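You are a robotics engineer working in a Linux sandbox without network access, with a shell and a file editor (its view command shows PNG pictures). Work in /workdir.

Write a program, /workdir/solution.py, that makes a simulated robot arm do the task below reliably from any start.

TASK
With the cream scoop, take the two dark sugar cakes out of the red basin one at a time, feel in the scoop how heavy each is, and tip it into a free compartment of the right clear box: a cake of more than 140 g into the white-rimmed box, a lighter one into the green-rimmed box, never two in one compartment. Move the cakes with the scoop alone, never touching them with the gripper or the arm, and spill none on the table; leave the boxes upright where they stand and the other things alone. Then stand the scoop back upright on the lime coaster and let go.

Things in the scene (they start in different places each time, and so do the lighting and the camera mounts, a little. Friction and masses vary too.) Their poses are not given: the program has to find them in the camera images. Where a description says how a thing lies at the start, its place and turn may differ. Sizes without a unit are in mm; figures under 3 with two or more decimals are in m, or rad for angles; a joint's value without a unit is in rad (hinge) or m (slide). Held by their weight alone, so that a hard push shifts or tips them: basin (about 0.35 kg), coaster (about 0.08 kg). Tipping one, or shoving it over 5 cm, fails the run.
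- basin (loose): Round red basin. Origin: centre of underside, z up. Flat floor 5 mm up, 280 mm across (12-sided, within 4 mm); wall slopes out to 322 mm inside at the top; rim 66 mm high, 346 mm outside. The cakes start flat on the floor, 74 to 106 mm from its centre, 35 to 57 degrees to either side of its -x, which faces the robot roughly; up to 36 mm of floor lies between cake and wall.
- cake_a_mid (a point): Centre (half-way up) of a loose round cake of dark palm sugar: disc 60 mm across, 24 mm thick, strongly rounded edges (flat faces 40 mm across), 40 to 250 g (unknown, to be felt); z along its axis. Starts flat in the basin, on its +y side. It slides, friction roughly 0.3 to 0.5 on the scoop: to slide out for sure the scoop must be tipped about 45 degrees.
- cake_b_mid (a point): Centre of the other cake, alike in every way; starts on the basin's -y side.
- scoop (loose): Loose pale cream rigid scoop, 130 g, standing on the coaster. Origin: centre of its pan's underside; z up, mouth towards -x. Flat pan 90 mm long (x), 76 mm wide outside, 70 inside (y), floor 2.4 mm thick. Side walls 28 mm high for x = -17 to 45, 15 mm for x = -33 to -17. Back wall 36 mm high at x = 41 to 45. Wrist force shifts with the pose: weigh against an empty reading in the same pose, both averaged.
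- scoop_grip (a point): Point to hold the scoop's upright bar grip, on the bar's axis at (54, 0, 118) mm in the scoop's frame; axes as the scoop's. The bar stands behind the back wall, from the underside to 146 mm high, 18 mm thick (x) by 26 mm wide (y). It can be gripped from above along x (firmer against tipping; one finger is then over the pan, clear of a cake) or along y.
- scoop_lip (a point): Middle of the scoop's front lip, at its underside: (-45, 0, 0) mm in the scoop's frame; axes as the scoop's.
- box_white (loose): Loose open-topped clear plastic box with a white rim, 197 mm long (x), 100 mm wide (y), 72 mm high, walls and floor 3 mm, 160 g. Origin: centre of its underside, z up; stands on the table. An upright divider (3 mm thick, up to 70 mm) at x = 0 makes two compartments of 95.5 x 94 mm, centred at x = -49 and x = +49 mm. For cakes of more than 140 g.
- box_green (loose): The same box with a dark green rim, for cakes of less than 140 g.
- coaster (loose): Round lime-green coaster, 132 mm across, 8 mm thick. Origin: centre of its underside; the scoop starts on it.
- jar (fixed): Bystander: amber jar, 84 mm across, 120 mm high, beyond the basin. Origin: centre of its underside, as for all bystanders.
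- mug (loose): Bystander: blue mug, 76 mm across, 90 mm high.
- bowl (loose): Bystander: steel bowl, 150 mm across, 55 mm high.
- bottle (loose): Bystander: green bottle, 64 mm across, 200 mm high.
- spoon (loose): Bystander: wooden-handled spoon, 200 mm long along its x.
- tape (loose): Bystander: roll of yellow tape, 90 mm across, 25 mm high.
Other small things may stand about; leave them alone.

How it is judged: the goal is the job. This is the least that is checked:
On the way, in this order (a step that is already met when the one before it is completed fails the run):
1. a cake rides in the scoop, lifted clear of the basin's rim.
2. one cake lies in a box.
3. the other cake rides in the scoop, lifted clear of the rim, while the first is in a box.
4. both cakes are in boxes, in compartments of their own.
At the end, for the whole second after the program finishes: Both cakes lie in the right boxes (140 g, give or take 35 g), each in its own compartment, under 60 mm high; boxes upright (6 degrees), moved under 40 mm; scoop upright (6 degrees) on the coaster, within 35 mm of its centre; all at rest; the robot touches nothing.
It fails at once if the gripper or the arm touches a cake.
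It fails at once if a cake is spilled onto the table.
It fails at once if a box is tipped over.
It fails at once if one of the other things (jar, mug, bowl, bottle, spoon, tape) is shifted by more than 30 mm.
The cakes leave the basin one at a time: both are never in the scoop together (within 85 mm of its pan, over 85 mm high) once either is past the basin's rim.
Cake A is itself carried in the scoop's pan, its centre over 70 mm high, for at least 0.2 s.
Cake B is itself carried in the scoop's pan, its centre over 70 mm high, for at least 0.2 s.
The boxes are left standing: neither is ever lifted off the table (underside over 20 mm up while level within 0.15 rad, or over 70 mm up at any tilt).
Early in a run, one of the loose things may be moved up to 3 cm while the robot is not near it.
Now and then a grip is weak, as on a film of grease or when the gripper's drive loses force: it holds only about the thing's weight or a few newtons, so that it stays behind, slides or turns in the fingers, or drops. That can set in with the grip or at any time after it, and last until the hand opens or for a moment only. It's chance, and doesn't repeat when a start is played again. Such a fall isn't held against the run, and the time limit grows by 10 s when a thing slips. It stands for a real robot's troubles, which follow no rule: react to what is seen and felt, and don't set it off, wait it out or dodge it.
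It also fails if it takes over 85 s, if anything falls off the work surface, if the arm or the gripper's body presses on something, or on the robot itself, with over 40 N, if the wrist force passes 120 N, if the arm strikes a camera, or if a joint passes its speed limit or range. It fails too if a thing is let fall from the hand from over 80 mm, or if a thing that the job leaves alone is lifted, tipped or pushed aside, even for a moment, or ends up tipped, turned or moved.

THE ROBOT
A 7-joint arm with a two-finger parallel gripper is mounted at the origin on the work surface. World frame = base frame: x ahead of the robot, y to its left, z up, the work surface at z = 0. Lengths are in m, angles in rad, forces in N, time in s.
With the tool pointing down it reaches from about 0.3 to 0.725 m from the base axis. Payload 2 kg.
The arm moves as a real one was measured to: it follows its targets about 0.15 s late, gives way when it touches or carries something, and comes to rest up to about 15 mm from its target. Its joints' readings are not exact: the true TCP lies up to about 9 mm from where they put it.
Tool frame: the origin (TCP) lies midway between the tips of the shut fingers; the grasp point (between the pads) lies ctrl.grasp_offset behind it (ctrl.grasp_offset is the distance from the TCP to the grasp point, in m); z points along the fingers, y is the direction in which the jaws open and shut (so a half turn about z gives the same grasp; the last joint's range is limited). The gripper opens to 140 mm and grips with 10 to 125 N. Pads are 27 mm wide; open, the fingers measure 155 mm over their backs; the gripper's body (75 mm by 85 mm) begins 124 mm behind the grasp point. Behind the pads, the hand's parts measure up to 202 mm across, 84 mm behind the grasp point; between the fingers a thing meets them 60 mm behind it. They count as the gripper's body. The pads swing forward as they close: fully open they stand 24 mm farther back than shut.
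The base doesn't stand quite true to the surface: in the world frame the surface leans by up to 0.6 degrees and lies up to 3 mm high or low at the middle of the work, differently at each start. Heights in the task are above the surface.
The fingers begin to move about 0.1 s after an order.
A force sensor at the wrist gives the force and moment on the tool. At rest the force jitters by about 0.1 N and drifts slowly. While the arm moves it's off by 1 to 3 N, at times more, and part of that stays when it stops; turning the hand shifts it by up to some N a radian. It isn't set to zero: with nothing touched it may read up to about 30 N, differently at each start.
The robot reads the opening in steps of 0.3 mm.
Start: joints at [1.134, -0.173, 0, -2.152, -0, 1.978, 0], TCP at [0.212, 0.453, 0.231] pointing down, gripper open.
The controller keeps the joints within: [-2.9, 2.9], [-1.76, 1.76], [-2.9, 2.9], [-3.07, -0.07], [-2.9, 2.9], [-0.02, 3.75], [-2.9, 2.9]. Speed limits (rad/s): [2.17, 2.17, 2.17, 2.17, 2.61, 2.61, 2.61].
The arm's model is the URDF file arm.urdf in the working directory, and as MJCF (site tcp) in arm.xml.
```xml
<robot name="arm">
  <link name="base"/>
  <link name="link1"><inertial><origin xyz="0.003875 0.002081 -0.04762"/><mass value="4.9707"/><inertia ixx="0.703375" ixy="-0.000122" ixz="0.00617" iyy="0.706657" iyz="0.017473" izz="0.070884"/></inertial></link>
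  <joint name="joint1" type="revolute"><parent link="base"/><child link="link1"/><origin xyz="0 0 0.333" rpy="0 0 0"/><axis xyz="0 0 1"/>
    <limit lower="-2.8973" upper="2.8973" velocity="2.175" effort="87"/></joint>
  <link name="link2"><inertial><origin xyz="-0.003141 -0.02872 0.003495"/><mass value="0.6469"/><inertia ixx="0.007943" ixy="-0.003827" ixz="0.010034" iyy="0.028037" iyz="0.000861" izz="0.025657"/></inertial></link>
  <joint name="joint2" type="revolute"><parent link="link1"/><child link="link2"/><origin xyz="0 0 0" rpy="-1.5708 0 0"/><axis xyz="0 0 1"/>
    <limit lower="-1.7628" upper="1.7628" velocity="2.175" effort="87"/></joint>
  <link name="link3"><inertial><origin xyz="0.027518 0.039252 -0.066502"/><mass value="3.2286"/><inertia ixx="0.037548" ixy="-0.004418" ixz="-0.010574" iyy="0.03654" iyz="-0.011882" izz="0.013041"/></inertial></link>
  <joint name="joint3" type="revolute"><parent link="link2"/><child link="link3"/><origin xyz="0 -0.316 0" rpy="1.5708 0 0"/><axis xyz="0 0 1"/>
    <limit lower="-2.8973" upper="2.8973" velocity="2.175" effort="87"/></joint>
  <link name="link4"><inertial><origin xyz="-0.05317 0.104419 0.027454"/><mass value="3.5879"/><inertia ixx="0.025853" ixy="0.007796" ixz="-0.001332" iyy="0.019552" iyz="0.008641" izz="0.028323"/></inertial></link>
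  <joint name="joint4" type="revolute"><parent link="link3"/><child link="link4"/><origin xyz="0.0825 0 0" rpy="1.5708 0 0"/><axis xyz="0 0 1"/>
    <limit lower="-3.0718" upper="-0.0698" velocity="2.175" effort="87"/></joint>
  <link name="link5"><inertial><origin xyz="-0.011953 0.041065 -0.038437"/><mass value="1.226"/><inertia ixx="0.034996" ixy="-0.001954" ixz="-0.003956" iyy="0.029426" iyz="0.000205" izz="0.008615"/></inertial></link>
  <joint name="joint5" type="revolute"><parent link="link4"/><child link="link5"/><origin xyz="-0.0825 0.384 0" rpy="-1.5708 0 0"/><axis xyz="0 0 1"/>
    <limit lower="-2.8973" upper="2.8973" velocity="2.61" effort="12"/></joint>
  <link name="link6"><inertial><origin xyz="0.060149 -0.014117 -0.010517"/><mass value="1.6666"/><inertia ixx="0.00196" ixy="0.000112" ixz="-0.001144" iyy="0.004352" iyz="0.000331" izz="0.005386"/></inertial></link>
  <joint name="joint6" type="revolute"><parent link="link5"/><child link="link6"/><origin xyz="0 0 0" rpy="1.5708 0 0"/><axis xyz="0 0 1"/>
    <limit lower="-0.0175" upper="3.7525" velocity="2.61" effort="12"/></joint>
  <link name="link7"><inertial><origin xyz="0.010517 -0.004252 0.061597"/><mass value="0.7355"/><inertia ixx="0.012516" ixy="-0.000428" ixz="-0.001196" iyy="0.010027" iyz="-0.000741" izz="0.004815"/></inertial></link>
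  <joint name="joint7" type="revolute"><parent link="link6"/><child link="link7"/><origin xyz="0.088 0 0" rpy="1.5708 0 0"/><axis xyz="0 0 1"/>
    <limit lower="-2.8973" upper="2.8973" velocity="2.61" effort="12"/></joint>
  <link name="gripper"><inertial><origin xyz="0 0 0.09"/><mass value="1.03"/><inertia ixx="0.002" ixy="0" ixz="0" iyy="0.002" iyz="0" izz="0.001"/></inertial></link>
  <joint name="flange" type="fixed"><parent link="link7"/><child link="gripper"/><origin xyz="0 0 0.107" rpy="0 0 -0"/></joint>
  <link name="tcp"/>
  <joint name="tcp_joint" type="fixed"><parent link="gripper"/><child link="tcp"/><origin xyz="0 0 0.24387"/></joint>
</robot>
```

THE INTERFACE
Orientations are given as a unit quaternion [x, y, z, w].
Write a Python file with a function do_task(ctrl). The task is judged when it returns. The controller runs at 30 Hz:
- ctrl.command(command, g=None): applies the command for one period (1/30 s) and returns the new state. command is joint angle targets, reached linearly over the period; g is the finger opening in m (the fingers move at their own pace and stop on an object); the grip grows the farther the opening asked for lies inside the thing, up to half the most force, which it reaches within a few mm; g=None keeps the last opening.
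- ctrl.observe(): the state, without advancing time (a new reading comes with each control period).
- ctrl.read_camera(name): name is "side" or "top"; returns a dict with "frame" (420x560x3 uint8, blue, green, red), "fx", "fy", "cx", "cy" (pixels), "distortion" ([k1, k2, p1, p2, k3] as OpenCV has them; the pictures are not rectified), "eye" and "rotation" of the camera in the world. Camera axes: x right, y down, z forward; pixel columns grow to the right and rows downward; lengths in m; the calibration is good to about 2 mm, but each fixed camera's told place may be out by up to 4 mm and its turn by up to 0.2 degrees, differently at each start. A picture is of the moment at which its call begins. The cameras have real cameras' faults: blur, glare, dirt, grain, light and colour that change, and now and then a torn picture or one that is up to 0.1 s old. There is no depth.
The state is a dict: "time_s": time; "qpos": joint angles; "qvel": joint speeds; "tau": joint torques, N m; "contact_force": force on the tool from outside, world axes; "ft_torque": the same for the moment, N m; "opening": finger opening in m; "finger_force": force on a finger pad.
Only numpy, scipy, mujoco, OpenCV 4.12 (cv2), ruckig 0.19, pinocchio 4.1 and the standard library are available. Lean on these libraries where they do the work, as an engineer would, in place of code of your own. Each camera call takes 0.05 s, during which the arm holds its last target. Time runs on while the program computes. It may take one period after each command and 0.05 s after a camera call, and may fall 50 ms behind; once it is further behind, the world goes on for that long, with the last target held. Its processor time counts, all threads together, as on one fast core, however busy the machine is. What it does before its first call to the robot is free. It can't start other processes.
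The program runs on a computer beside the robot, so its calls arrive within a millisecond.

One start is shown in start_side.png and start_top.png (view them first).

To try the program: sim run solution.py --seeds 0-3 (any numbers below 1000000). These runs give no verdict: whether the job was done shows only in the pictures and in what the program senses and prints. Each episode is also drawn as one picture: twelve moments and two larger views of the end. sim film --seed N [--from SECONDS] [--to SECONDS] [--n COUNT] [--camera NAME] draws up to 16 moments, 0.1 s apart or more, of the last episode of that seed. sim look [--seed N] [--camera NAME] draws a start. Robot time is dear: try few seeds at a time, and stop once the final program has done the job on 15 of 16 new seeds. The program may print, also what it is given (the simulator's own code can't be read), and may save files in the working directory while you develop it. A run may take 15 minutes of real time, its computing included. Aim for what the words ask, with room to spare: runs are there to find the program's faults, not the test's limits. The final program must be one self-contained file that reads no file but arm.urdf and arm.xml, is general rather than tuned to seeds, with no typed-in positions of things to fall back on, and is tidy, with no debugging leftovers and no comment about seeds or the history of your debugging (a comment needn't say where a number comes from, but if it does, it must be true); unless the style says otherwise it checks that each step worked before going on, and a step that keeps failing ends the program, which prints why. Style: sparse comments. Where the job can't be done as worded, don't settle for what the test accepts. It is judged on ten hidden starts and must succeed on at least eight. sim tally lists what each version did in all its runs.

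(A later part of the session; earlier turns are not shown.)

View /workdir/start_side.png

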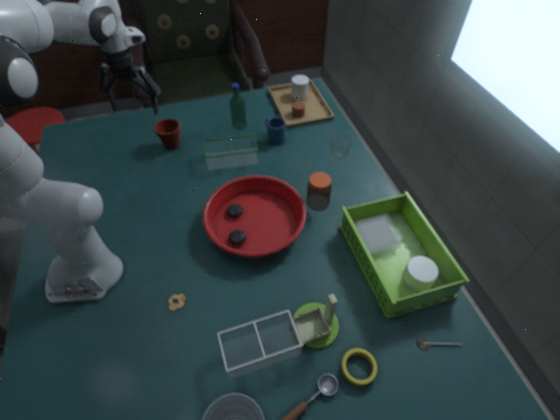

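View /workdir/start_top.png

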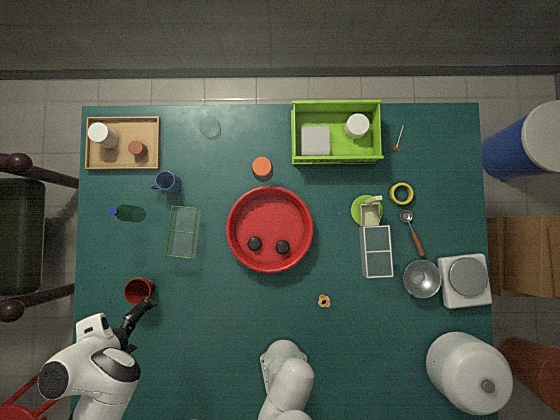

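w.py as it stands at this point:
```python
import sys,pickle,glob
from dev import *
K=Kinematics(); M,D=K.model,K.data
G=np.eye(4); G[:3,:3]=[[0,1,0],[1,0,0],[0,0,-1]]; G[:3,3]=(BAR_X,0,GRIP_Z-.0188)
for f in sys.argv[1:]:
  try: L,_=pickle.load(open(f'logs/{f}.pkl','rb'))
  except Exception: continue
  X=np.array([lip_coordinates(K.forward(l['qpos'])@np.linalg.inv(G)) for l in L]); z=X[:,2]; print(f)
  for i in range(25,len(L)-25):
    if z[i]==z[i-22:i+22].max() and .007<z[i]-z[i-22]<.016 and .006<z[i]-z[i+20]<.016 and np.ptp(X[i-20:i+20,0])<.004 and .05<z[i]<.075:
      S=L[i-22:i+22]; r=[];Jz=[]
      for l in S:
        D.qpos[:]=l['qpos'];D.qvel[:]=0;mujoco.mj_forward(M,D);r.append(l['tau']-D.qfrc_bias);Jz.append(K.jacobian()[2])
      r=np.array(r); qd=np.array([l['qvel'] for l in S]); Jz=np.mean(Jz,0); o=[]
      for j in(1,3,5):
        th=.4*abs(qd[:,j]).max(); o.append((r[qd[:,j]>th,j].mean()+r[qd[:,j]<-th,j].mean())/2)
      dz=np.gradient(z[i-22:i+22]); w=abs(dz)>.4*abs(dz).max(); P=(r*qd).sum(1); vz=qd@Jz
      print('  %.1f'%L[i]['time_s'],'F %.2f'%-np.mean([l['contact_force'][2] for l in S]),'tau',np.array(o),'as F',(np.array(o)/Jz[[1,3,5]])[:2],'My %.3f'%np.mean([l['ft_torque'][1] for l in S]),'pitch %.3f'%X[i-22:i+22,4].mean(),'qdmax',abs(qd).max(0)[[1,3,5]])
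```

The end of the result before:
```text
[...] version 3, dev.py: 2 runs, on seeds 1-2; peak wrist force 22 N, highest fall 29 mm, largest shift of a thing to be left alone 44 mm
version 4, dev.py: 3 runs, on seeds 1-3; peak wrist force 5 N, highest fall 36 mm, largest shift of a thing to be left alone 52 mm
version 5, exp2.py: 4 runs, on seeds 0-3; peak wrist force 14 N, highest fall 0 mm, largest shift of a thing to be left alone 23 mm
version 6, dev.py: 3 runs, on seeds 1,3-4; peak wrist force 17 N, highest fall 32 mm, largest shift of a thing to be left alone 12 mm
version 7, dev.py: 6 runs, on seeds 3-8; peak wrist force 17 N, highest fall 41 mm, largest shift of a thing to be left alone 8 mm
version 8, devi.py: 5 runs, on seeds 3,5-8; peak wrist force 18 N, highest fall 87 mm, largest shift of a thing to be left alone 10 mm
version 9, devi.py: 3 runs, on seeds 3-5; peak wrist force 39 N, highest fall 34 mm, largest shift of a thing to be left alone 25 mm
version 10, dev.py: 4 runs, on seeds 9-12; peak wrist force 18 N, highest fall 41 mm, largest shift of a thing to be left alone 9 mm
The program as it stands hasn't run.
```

```bash
cd /workdir && sed -n 322,420p body.py; python w.py 86304 66432 88640 50016
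```

```bash
cd /workdir && python -c "
import cv2,numpy as np
ims=[cv2.imread(f'pics/film_43_{s}.png')[675:] for s in (9,10,11,12)]
print(ims[0].shape)
cv2.imwrite('E.png',np.vstack(ims))"
```

View /workdir/E.png

```text
            score, end = max(seen)
            if score > 0.17:
                self.filled.append((colour, end))
                self.tare = self.mass = self.aimed = None
                return True
        return False

    def check_grip(self, side, doubt=0.007, adopt=True):
        """Finds the held scoop in the side picture and corrects the arm by it; returns its pose."""
        arm = self.arm
        expected = arm.scoop()
        for _ in range(2):
            score, T = fit_scoop([side], expected, [doubt, doubt, 0, 0.025, 0.01, 0.02], top=0.08, pivot=(0, 0, 0.01))
            off = (apply(T, LIP) - apply(expected, LIP)) * (1, 1, 0)
            roll = turn_between(expected, T) @ expected[:3, 0]
            print("   grip", round(arm.state["time_s"], 1), round(score, 2), (off * 1000).round(1), Rotation.from_matrix(expected[:3, :3].T @ T[:3, :3]).as_rotvec(), "track", ((arm.tool() - arm.target)[:3, 3] * 1000).round(1), "err", arm.error, arm.grip[1, 3].round(4), round(arm.state["finger_force"], 1))  #DBG
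            if score > 0.3 and np.linalg.norm(off) < (0.018 if adopt else 0.012) and abs(roll) < 0.07:
                if adopt:
                    arm.correct(off)
                return T
            side = self.view("side")
        raise Slip("the scoop is not where the hand should hold it")

    # ---- the scoop

    def go_to(self, x):
        """Moves to x, at carrying height unless the way lies within the basin."""
        arm = self.arm
        here = arm.lip_target()
        within = max(np.linalg.norm(p[:2] - self.basin) for p in (here, x)) < BASIN_FLOOR_R + 0.01
        height = WEIGH_Z if within else CARRY_Z
        up, over = np.r_[here[:2], max(here[2], height), here[3:]], np.r_[x[:2], height, x[3:]]
        legs = [(up, arm.time_to(up))] * bool(up[2] - here[2] > 0.01) + [(over, arm.time_to(over, up))]
        legs += [(x, 0.9)] * bool(height - x[2] > 0.01)
        arm.move(*legs, overlap=0.45)
        arm.wait(0.1)

    def withdraw(self):
        """Lifts the open hand clear of the bar."""
        x = self.arm.lip_target()
        if x[2] < 0.1:
            self.arm.move((np.r_[x[:2], 0.115, x[3:]], 0.8))

    def hover(self):
        """Brings the open hand over the bar, following the scoop if it has been moved."""
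        arm = self.arm
        self.withdraw()
        for _ in range(TRIES):
            above = lip_coordinates(self.scoop) + [0, 0, 0.1, 0, 0]
            if not arm.can_follow([above]):
                raise Failure("the scoop stands where the hand cannot grip it")
            arm.move((above, arm.time_to(above)))
            score, T = find_scoop([self.view("side")], self.scoop[:2, 3], self.scoop[2, 3], 0.035, yaw_of(self.scoop))
            off = np.linalg.norm(apply(T, (BAR_X, 0, 0)) - apply(self.scoop, (BAR_X, 0, 0)))
            print("   hover", score, off)  #DBG
            if score < 0.42 or off < 0.008:
                return
            self.scoop = T

    def pick_up(self):
        arm = self.arm
        arm.forget_grip()
        arm.opening = OPEN
        way = lip_coordinates(self.scoop) - arm.lip_target()
        if np.linalg.norm(way[:2]) > 0.02 or abs(way[3]) > 0.15:
            self.hover()
        grasp = lip_coordinates(self.scoop)
        arm.move((grasp, arm.time_to(grasp)))
        arm.wait(0.2)
        arm.set_fingers(0.0)
        if not 0.013 < arm.state["opening"] < 0.022:
            raise Slip("the fingers missed the bar")
        arm.holding = arm.wary = True
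        views = self.view("top"), self.view("side")
        self.check_grip(views[1])
        self.update_basin(views)

    def set_down(self, surface):
        """Stands the scoop on what is below it and opens the hand."""
        arm = self.arm
        arm.touch_down(arm.lip_target()[2] - surface + 0.012, speed=0.04)
        arm.holding = arm.wary = False
        self.scoop = arm.scoop()
        print("   set down", lip_coordinates(self.scoop))  #DBG
        arm.set_fingers(OPEN)

    def coaster_spot(self, z):
        return np.r_[self.coaster + (LIP[0] - 0.005) * heading(self.home_yaw), z, self.home_yaw, 0]

    def empty_over_coaster(self):
        self.go_to(self.coaster_spot(CARRY_Z))
        side = self.view("side")
        return cake_in_pan(side, self.check_grip(side)) is None

    def put_back(self):
        self.arm.move((self.coaster_spot(COASTER_H + 0.014), 1.0))
        self.set_down(COASTER_H)
        self.withdraw()
        self.search_scoop()
86304
  9.6 F 5.52 tau [  nan 1.345 0.132] as F [  nan 2.992] My -0.330 pitch 0.079 qdmax [0.018 0.081 0.078]
  20.4 F 6.10 tau [-1.675  1.542  0.121] as F [2.366 3.436] My -0.406 pitch 0.084 qdmax [0.005 0.076 0.079]
  33.0 F 5.59 tau [  nan 1.361 0.132] as F [  nan 3.013] My -0.327 pitch 0.078 qdmax [0.017 0.092 0.077]
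  43.7 F 7.74 tau [-3.027  2.059  0.081] as F [4.259 4.591] My -0.579 pitch 0.086 qdmax [0.005 0.081 0.078]
66432
88640
  13.5 F 4.50 tau [  nan 1.257 0.101] as F [  nan 2.807] My -0.287 pitch 0.079 qdmax [0.027 0.086 0.089]
  36.5 F 4.67 tau [  nan 1.259 0.102] as F [  nan 2.807] My -0.281 pitch 0.077 qdmax [0.023 0.078 0.077]
50016
/workdir/w.py:16: RuntimeWarning: Mean of empty slice.
  th=.4*abs(qd[:,j]).max(); o.append((r[qd[:,j]>th,j].mean()+r[qd[:,j]<-th,j].mean())/2)
numpy/_core/_methods.py:144: RuntimeWarning: invalid value encountered in scalar divide
  ret = ret.dtype.type(ret / rcount)
```

```text
(450, 1200, 3)
```

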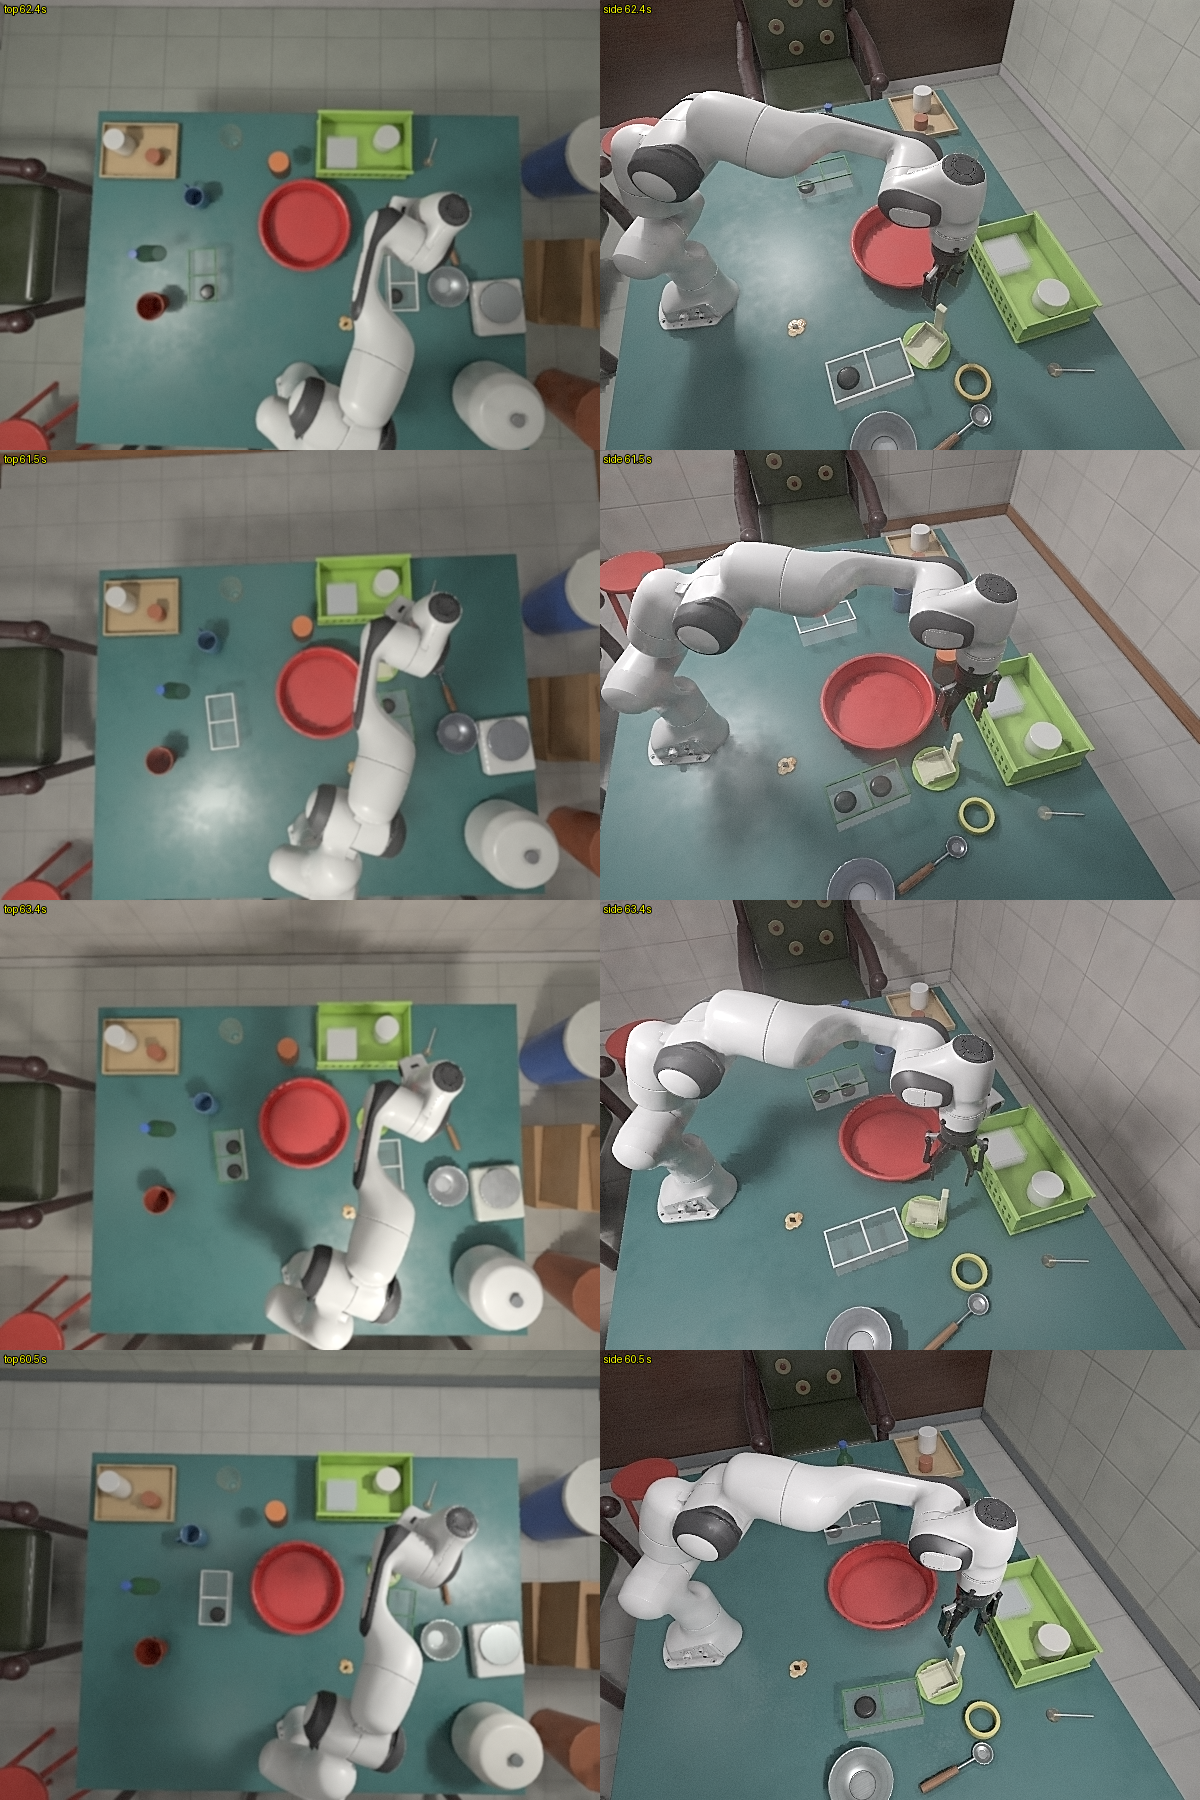

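```bash
cd /workdir && cat > w2.py <<'E'
import sys,pickle
from dev import *
import matplotlib
E
cat > w2.py <<'E'
import sys,pickle
from dev import *
K=Kinematics(); M,D=K.model,K.data
G=np.eye(4); G[:3,:3]=[[0,1,0],[1,0,0],[0,0,-1]]; G[:3,3]=(BAR_X,0,GRIP_Z-.0188)
u=np.linspace(0,1.12,44); tp=.012*np.sin(np.pi*np.minimum(u,1))**2
for f in sys.argv[1:]:
  L,P=pickle.load(open(f'logs/{f}.pkl','rb'))
  X=np.array([lip_coordinates(K.forward(l['qpos'])@np.linalg.inv(G)) for l in L]); z=X[:,2]; print(f)
  t=np.array([l['time_s'] for l in L])
  for i in range(1,len(L)-45):
    if t[i]-t[i-1]>.1 and .035<z[i]<.065 and np.ptp(X[i:i+44,0])<.006 and z[i+22]-z[i]>.004:
      S=L[i:i+44]; r=np.array([l['tau']-K.gravity(l['qpos']) for l in S]); qd=np.array([l['qvel'] for l in S])
      F=-np.array([l['contact_force'][2] for l in S]); o=np.argsort(qd[:,3])
      print('  %.1f'%t[i],'F %.2f (%.2f %.2f %.2f %.2f)'%(F.mean(),*F.reshape(4,11).mean(1)),'el dn %.3f up %.3f mean %.3f'%(r[o[:10],3].mean(),r[o[-10:],3].mean(),r[np.r_[o[:10],o[-10:]],3].mean()),'qd %.3f %.3f'%(qd[o[:10],3].mean(),qd[o[-10:],3].mean()),'My %.3f'%np.mean([l['ft_torque'][1] for l in S]),'pitch %.3f x %.4f z %.4f'%(X[i:i+44,4].mean(),X[i:i+44,0].mean(),z[i:i+44].mean()), 'r6 %.3f r2 %.2f'%(r[:,5].mean(),r[:,1].mean()))
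E
python w2.py 86304 66432 88640 50016 28032 68064 65824 3104 10080 6720 46304; ls *.txt; grep -h -E "weigh|pan " $(ls -t *.txt | head -1)
```

```text
86304
  8.9 F 5.53 (5.64 5.64 5.22 5.61) el dn 0.622 up 2.103 mean 1.362 qd -0.047 0.073 My -0.330 pitch 0.079 x 0.5939 z 0.0540 r6 0.142 r2 -0.18
  19.7 F 6.10 (6.26 6.15 5.88 6.12) el dn 0.847 up 2.288 mean 1.568 qd -0.067 0.067 My -0.406 pitch 0.084 x 0.6013 z 0.0525 r6 0.095 r2 -1.82
  32.4 F 5.58 (5.76 5.52 5.54 5.50) el dn 0.582 up 2.130 mean 1.356 qd -0.055 0.079 My -0.327 pitch 0.078 x 0.6079 z 0.0541 r6 0.143 r2 -0.11
  43.0 F 7.74 (7.86 7.72 7.52 7.85) el dn 1.375 up 2.788 mean 2.082 qd -0.066 0.069 My -0.579 pitch 0.086 x 0.6043 z 0.0511 r6 0.060 r2 -2.98
66432
  8.8 F -4.18 (-4.25 -3.99 -4.33 -4.17) el dn 0.495 up 1.988 mean 1.241 qd -0.053 0.067 My -0.379 pitch 0.078 x 0.5282 z 0.0538 r6 0.161 r2 -0.71
  18.8 F -3.55 (-3.23 -3.75 -3.78 -3.45) el dn 0.827 up 2.277 mean 1.552 qd -0.062 0.064 My -0.481 pitch 0.086 x 0.5274 z 0.0536 r6 0.105 r2 -2.09
  32.5 F -4.24 (-4.00 -4.25 -4.37 -4.32) el dn 0.492 up 1.986 mean 1.239 qd -0.047 0.066 My -0.379 pitch 0.079 x 0.5216 z 0.0557 r6 0.157 r2 -0.55
  43.4 F -3.34 (-3.15 -3.40 -3.50 -3.31) el dn 0.965 up 2.379 mean 1.672 qd -0.063 0.066 My -0.528 pitch 0.086 x 0.5285 z 0.0532 r6 0.094 r2 -2.30
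88640
  12.8 F 4.50 (4.66 4.44 4.44 4.47) el dn 0.487 up 2.026 mean 1.257 qd -0.044 0.075 My -0.287 pitch 0.079 x 0.5810 z 0.0544 r6 0.091 r2 -0.46
  23.6 F 5.19 (5.37 5.12 4.89 5.37) el dn 0.750 up 2.215 mean 1.482 qd -0.064 0.065 My -0.367 pitch 0.084 x 0.5759 z 0.0489 r6 0.059 r2 -2.22
  35.9 F 4.68 (4.73 4.53 4.66 4.79) el dn 0.549 up 2.028 mean 1.289 qd -0.044 0.069 My -0.281 pitch 0.077 x 0.5838 z 0.0509 r6 0.110 r2 -0.42
  46.4 F 5.11 (5.32 5.07 4.85 5.18) el dn 0.782 up 2.238 mean 1.510 qd -0.065 0.065 My -0.381 pitch 0.086 x 0.5836 z 0.0476 r6 0.063 r2 -2.41
50016
  9.1 F 2.95 (2.98 2.79 2.96 3.07) el dn 0.384 up 1.879 mean 1.132 qd -0.054 0.067 My -0.211 pitch 0.079 x 0.5335 z 0.0536 r6 0.105 r2 -0.94
  19.6 F 4.84 (5.06 4.51 4.74 5.05) el dn 1.153 up 2.601 mean 1.877 qd -0.062 0.066 My -0.470 pitch 0.085 x 0.5347 z 0.0490 r6 -0.008 r2 -3.22
  31.5 F 2.81 (2.88 2.50 2.88 2.97) el dn 0.386 up 1.884 mean 1.135 qd -0.047 0.065 My -0.203 pitch 0.076 x 0.5393 z 0.0513 r6 0.106 r2 -0.76
  42.0 F 3.54 (3.70 3.23 3.53 3.70) el dn 0.722 up 2.168 mean 1.445 qd -0.062 0.062 My -0.326 pitch 0.086 x 0.5352 z 0.0486 r6 0.065 r2 -2.64
28032
  9.0 F 3.64 (3.75 3.63 3.56 3.61) el dn 0.560 up 2.099 mean 1.330 qd -0.047 0.071 My -0.252 pitch 0.079 x 0.5887 z 0.0540 r6 0.143 r2 -0.16
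  19.7 F 4.74 (4.99 4.67 4.49 4.83) el dn 0.961 up 2.422 mean 1.691 qd -0.065 0.066 My -0.375 pitch 0.083 x 0.5873 z 0.0546 r6 0.081 r2 -2.15
  34.0 F 3.62 (3.78 3.45 3.53 3.72) el dn 0.581 up 2.110 mean 1.345 qd -0.049 0.075 My -0.253 pitch 0.080 x 0.5974 z 0.0564 r6 0.140 r2 -0.11
  44.5 F 5.23 (5.67 5.18 4.82 5.24) el dn 1.222 up 2.645 mean 1.933 qd -0.066 0.067 My -0.461 pitch 0.086 x 0.5933 z 0.0529 r6 0.075 r2 -2.76
68064
  14.1 F 1.22 (1.36 1.17 0.99 1.37) el dn 0.472 up 2.010 mean 1.241 qd -0.046 0.076 My -0.282 pitch 0.076 x 0.5874 z 0.0542 r6 0.082 r2 -0.54
  24.5 F 1.82 (2.10 1.74 1.68 1.77) el dn 0.772 up 2.234 mean 1.503 qd -0.064 0.064 My -0.403 pitch 0.086 x 0.5808 z 0.0501 r6 0.029 r2 -2.37
  45.3 F 0.94 (1.06 0.78 0.86 1.05) el dn 0.512 up 1.923 mean 1.218 qd -0.043 0.068 My -0.288 pitch 0.077 x 0.5796 z 0.0522 r6 0.093 r2 -0.55
  56.5 F 2.80 (3.04 2.63 2.67 2.87) el dn 1.130 up 2.565 mean 1.848 qd -0.064 0.067 My -0.529 pitch 0.086 x 0.5803 z 0.0481 r6 -0.001 r2 -3.12
65824
  23.1 F 3.15 (3.16 3.14 2.94 3.38) el dn 0.478 up 1.975 mean 1.226 qd -0.045 0.066 My -0.046 pitch 0.076 x 0.5322 z 0.0534 r6 0.143 r2 -0.46
  33.5 F 3.76 (3.71 3.76 3.77 3.80) el dn 0.714 up 2.147 mean 1.430 qd -0.061 0.064 My -0.125 pitch 0.085 x 0.5315 z 0.0514 r6 0.098 r2 -1.81
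  47.4 F 3.30 (3.46 3.03 3.20 3.50) el dn 0.468 up 1.970 mean 1.219 qd -0.047 0.066 My -0.057 pitch 0.079 x 0.5273 z 0.0531 r6 0.143 r2 -0.53
  57.6 F 4.87 (5.25 4.85 4.69 4.71) el dn 1.155 up 2.576 mean 1.866 qd -0.063 0.066 My -0.279 pitch 0.087 x 0.5374 z 0.0500 r6 0.069 r2 -3.06
  66.5 F 5.05 (5.11 4.95 5.17 4.95) el dn 1.157 up 2.626 mean 1.891 qd -0.063 0.061 My -0.253 pitch 0.079 x 0.5321 z 0.0508 r6 0.092 r2 -2.12
3104
  12.9 F 2.54 (2.70 2.55 2.41 2.52) el dn 0.402 up 1.894 mean 1.148 qd -0.054 0.065 My -0.369 pitch 0.077 x 0.5070 z 0.0534 r6 0.119 r2 -0.90
  22.8 F 3.63 (3.86 3.39 3.75 3.54) el dn 0.851 up 2.303 mean 1.577 qd -0.063 0.065 My -0.507 pitch 0.086 x 0.5102 z 0.0527 r6 0.045 r2 -2.51
  29.7 F 3.40 (3.42 3.37 3.18 3.62) el dn 0.866 up 2.303 mean 1.585 qd -0.061 0.058 My -0.486 pitch 0.079 x 0.5123 z 0.0525 r6 0.088 r2 -2.29
  43.7 F 2.34 (2.54 2.12 2.29 2.41) el dn 0.402 up 1.895 mean 1.149 qd -0.050 0.065 My -0.360 pitch 0.078 x 0.5087 z 0.0548 r6 0.118 r2 -0.79
  54.0 F 3.32 (3.04 3.36 3.22 3.67) el dn 0.792 up 2.224 mean 1.508 qd -0.062 0.064 My -0.478 pitch 0.087 x 0.5153 z 0.0511 r6 0.064 r2 -2.71
r1.txt
r2.txt
r3.txt
r4.txt
       pan 0.23 [0.054 0.014]
       pan 0.75 [0.022 0.002]
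       weigh 59 58 0.3612256226410481
     21.1 s: the cake weighs 58 g and goes into the green box
       pan 0.2 [0.054 0.014]
       pan 0.71 [ 0.02  -0.002]
       weigh 220 208 0.3557051272157288
     44.4 s: the cake weighs 212 g and goes into the white box
       pan 0.12 [0.056 0.004]
       pan 0.2 [0.054 0.014]
       pan 0.76 [0.022 0.002]
       weigh 64 90 0.3508462759129658
     20.3 s: the cake weighs 82 g and goes into the green box
       pan 0.18 [0.056 0.014]
       pan 0.77 [0.02  0.004]
       weigh 91 128 0.34461998607430083
     44.8 s: the cake weighs 117 g and goes into the green box
       pan 0.23 [-0.006  0.01 ]
       pan 0.09 [0.056 0.008]
       pan 0.76 [0.022 0.004]
       weigh 70 64 0.3584204568565311
     25.1 s: the cake weighs 66 g and goes into the green box
       pan 0.09 [0.056 0.01 ]
       pan 0.74 [ 0.02  -0.002]
       weigh 44 65 0.34865906816532416
     47.9 s: the cake weighs 58 g and goes into the green box
       pan 0.2 [-0.006 -0.006]
       pan 0.05 [0.012 0.014]
       pan 0.78 [0.02  0.004]
       weigh 193 218 0.34887007275298365
     21.0 s: the cake weighs 210 g and goes into the white box
       pan 0.1 [0.012 0.014]
       pan 0.76 [0.022 0.004]
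       weigh 75 91 0.3457310533704192
     43.4 s: the cake weighs 86 g and goes into the green box
       pan -0.01 [-0.006  0.014]
Traceback (most recent call last):
  File "/workdir/w2.py", line 7, in <module>
    L,P=pickle.load(open(f'logs/{f}.pkl','rb'))
        ~~~~~~~~~~~^^^^^^^^^^^^^^^^^^^^^^^^^^^^
_pickle.UnpicklingError: pickle data was truncated
```

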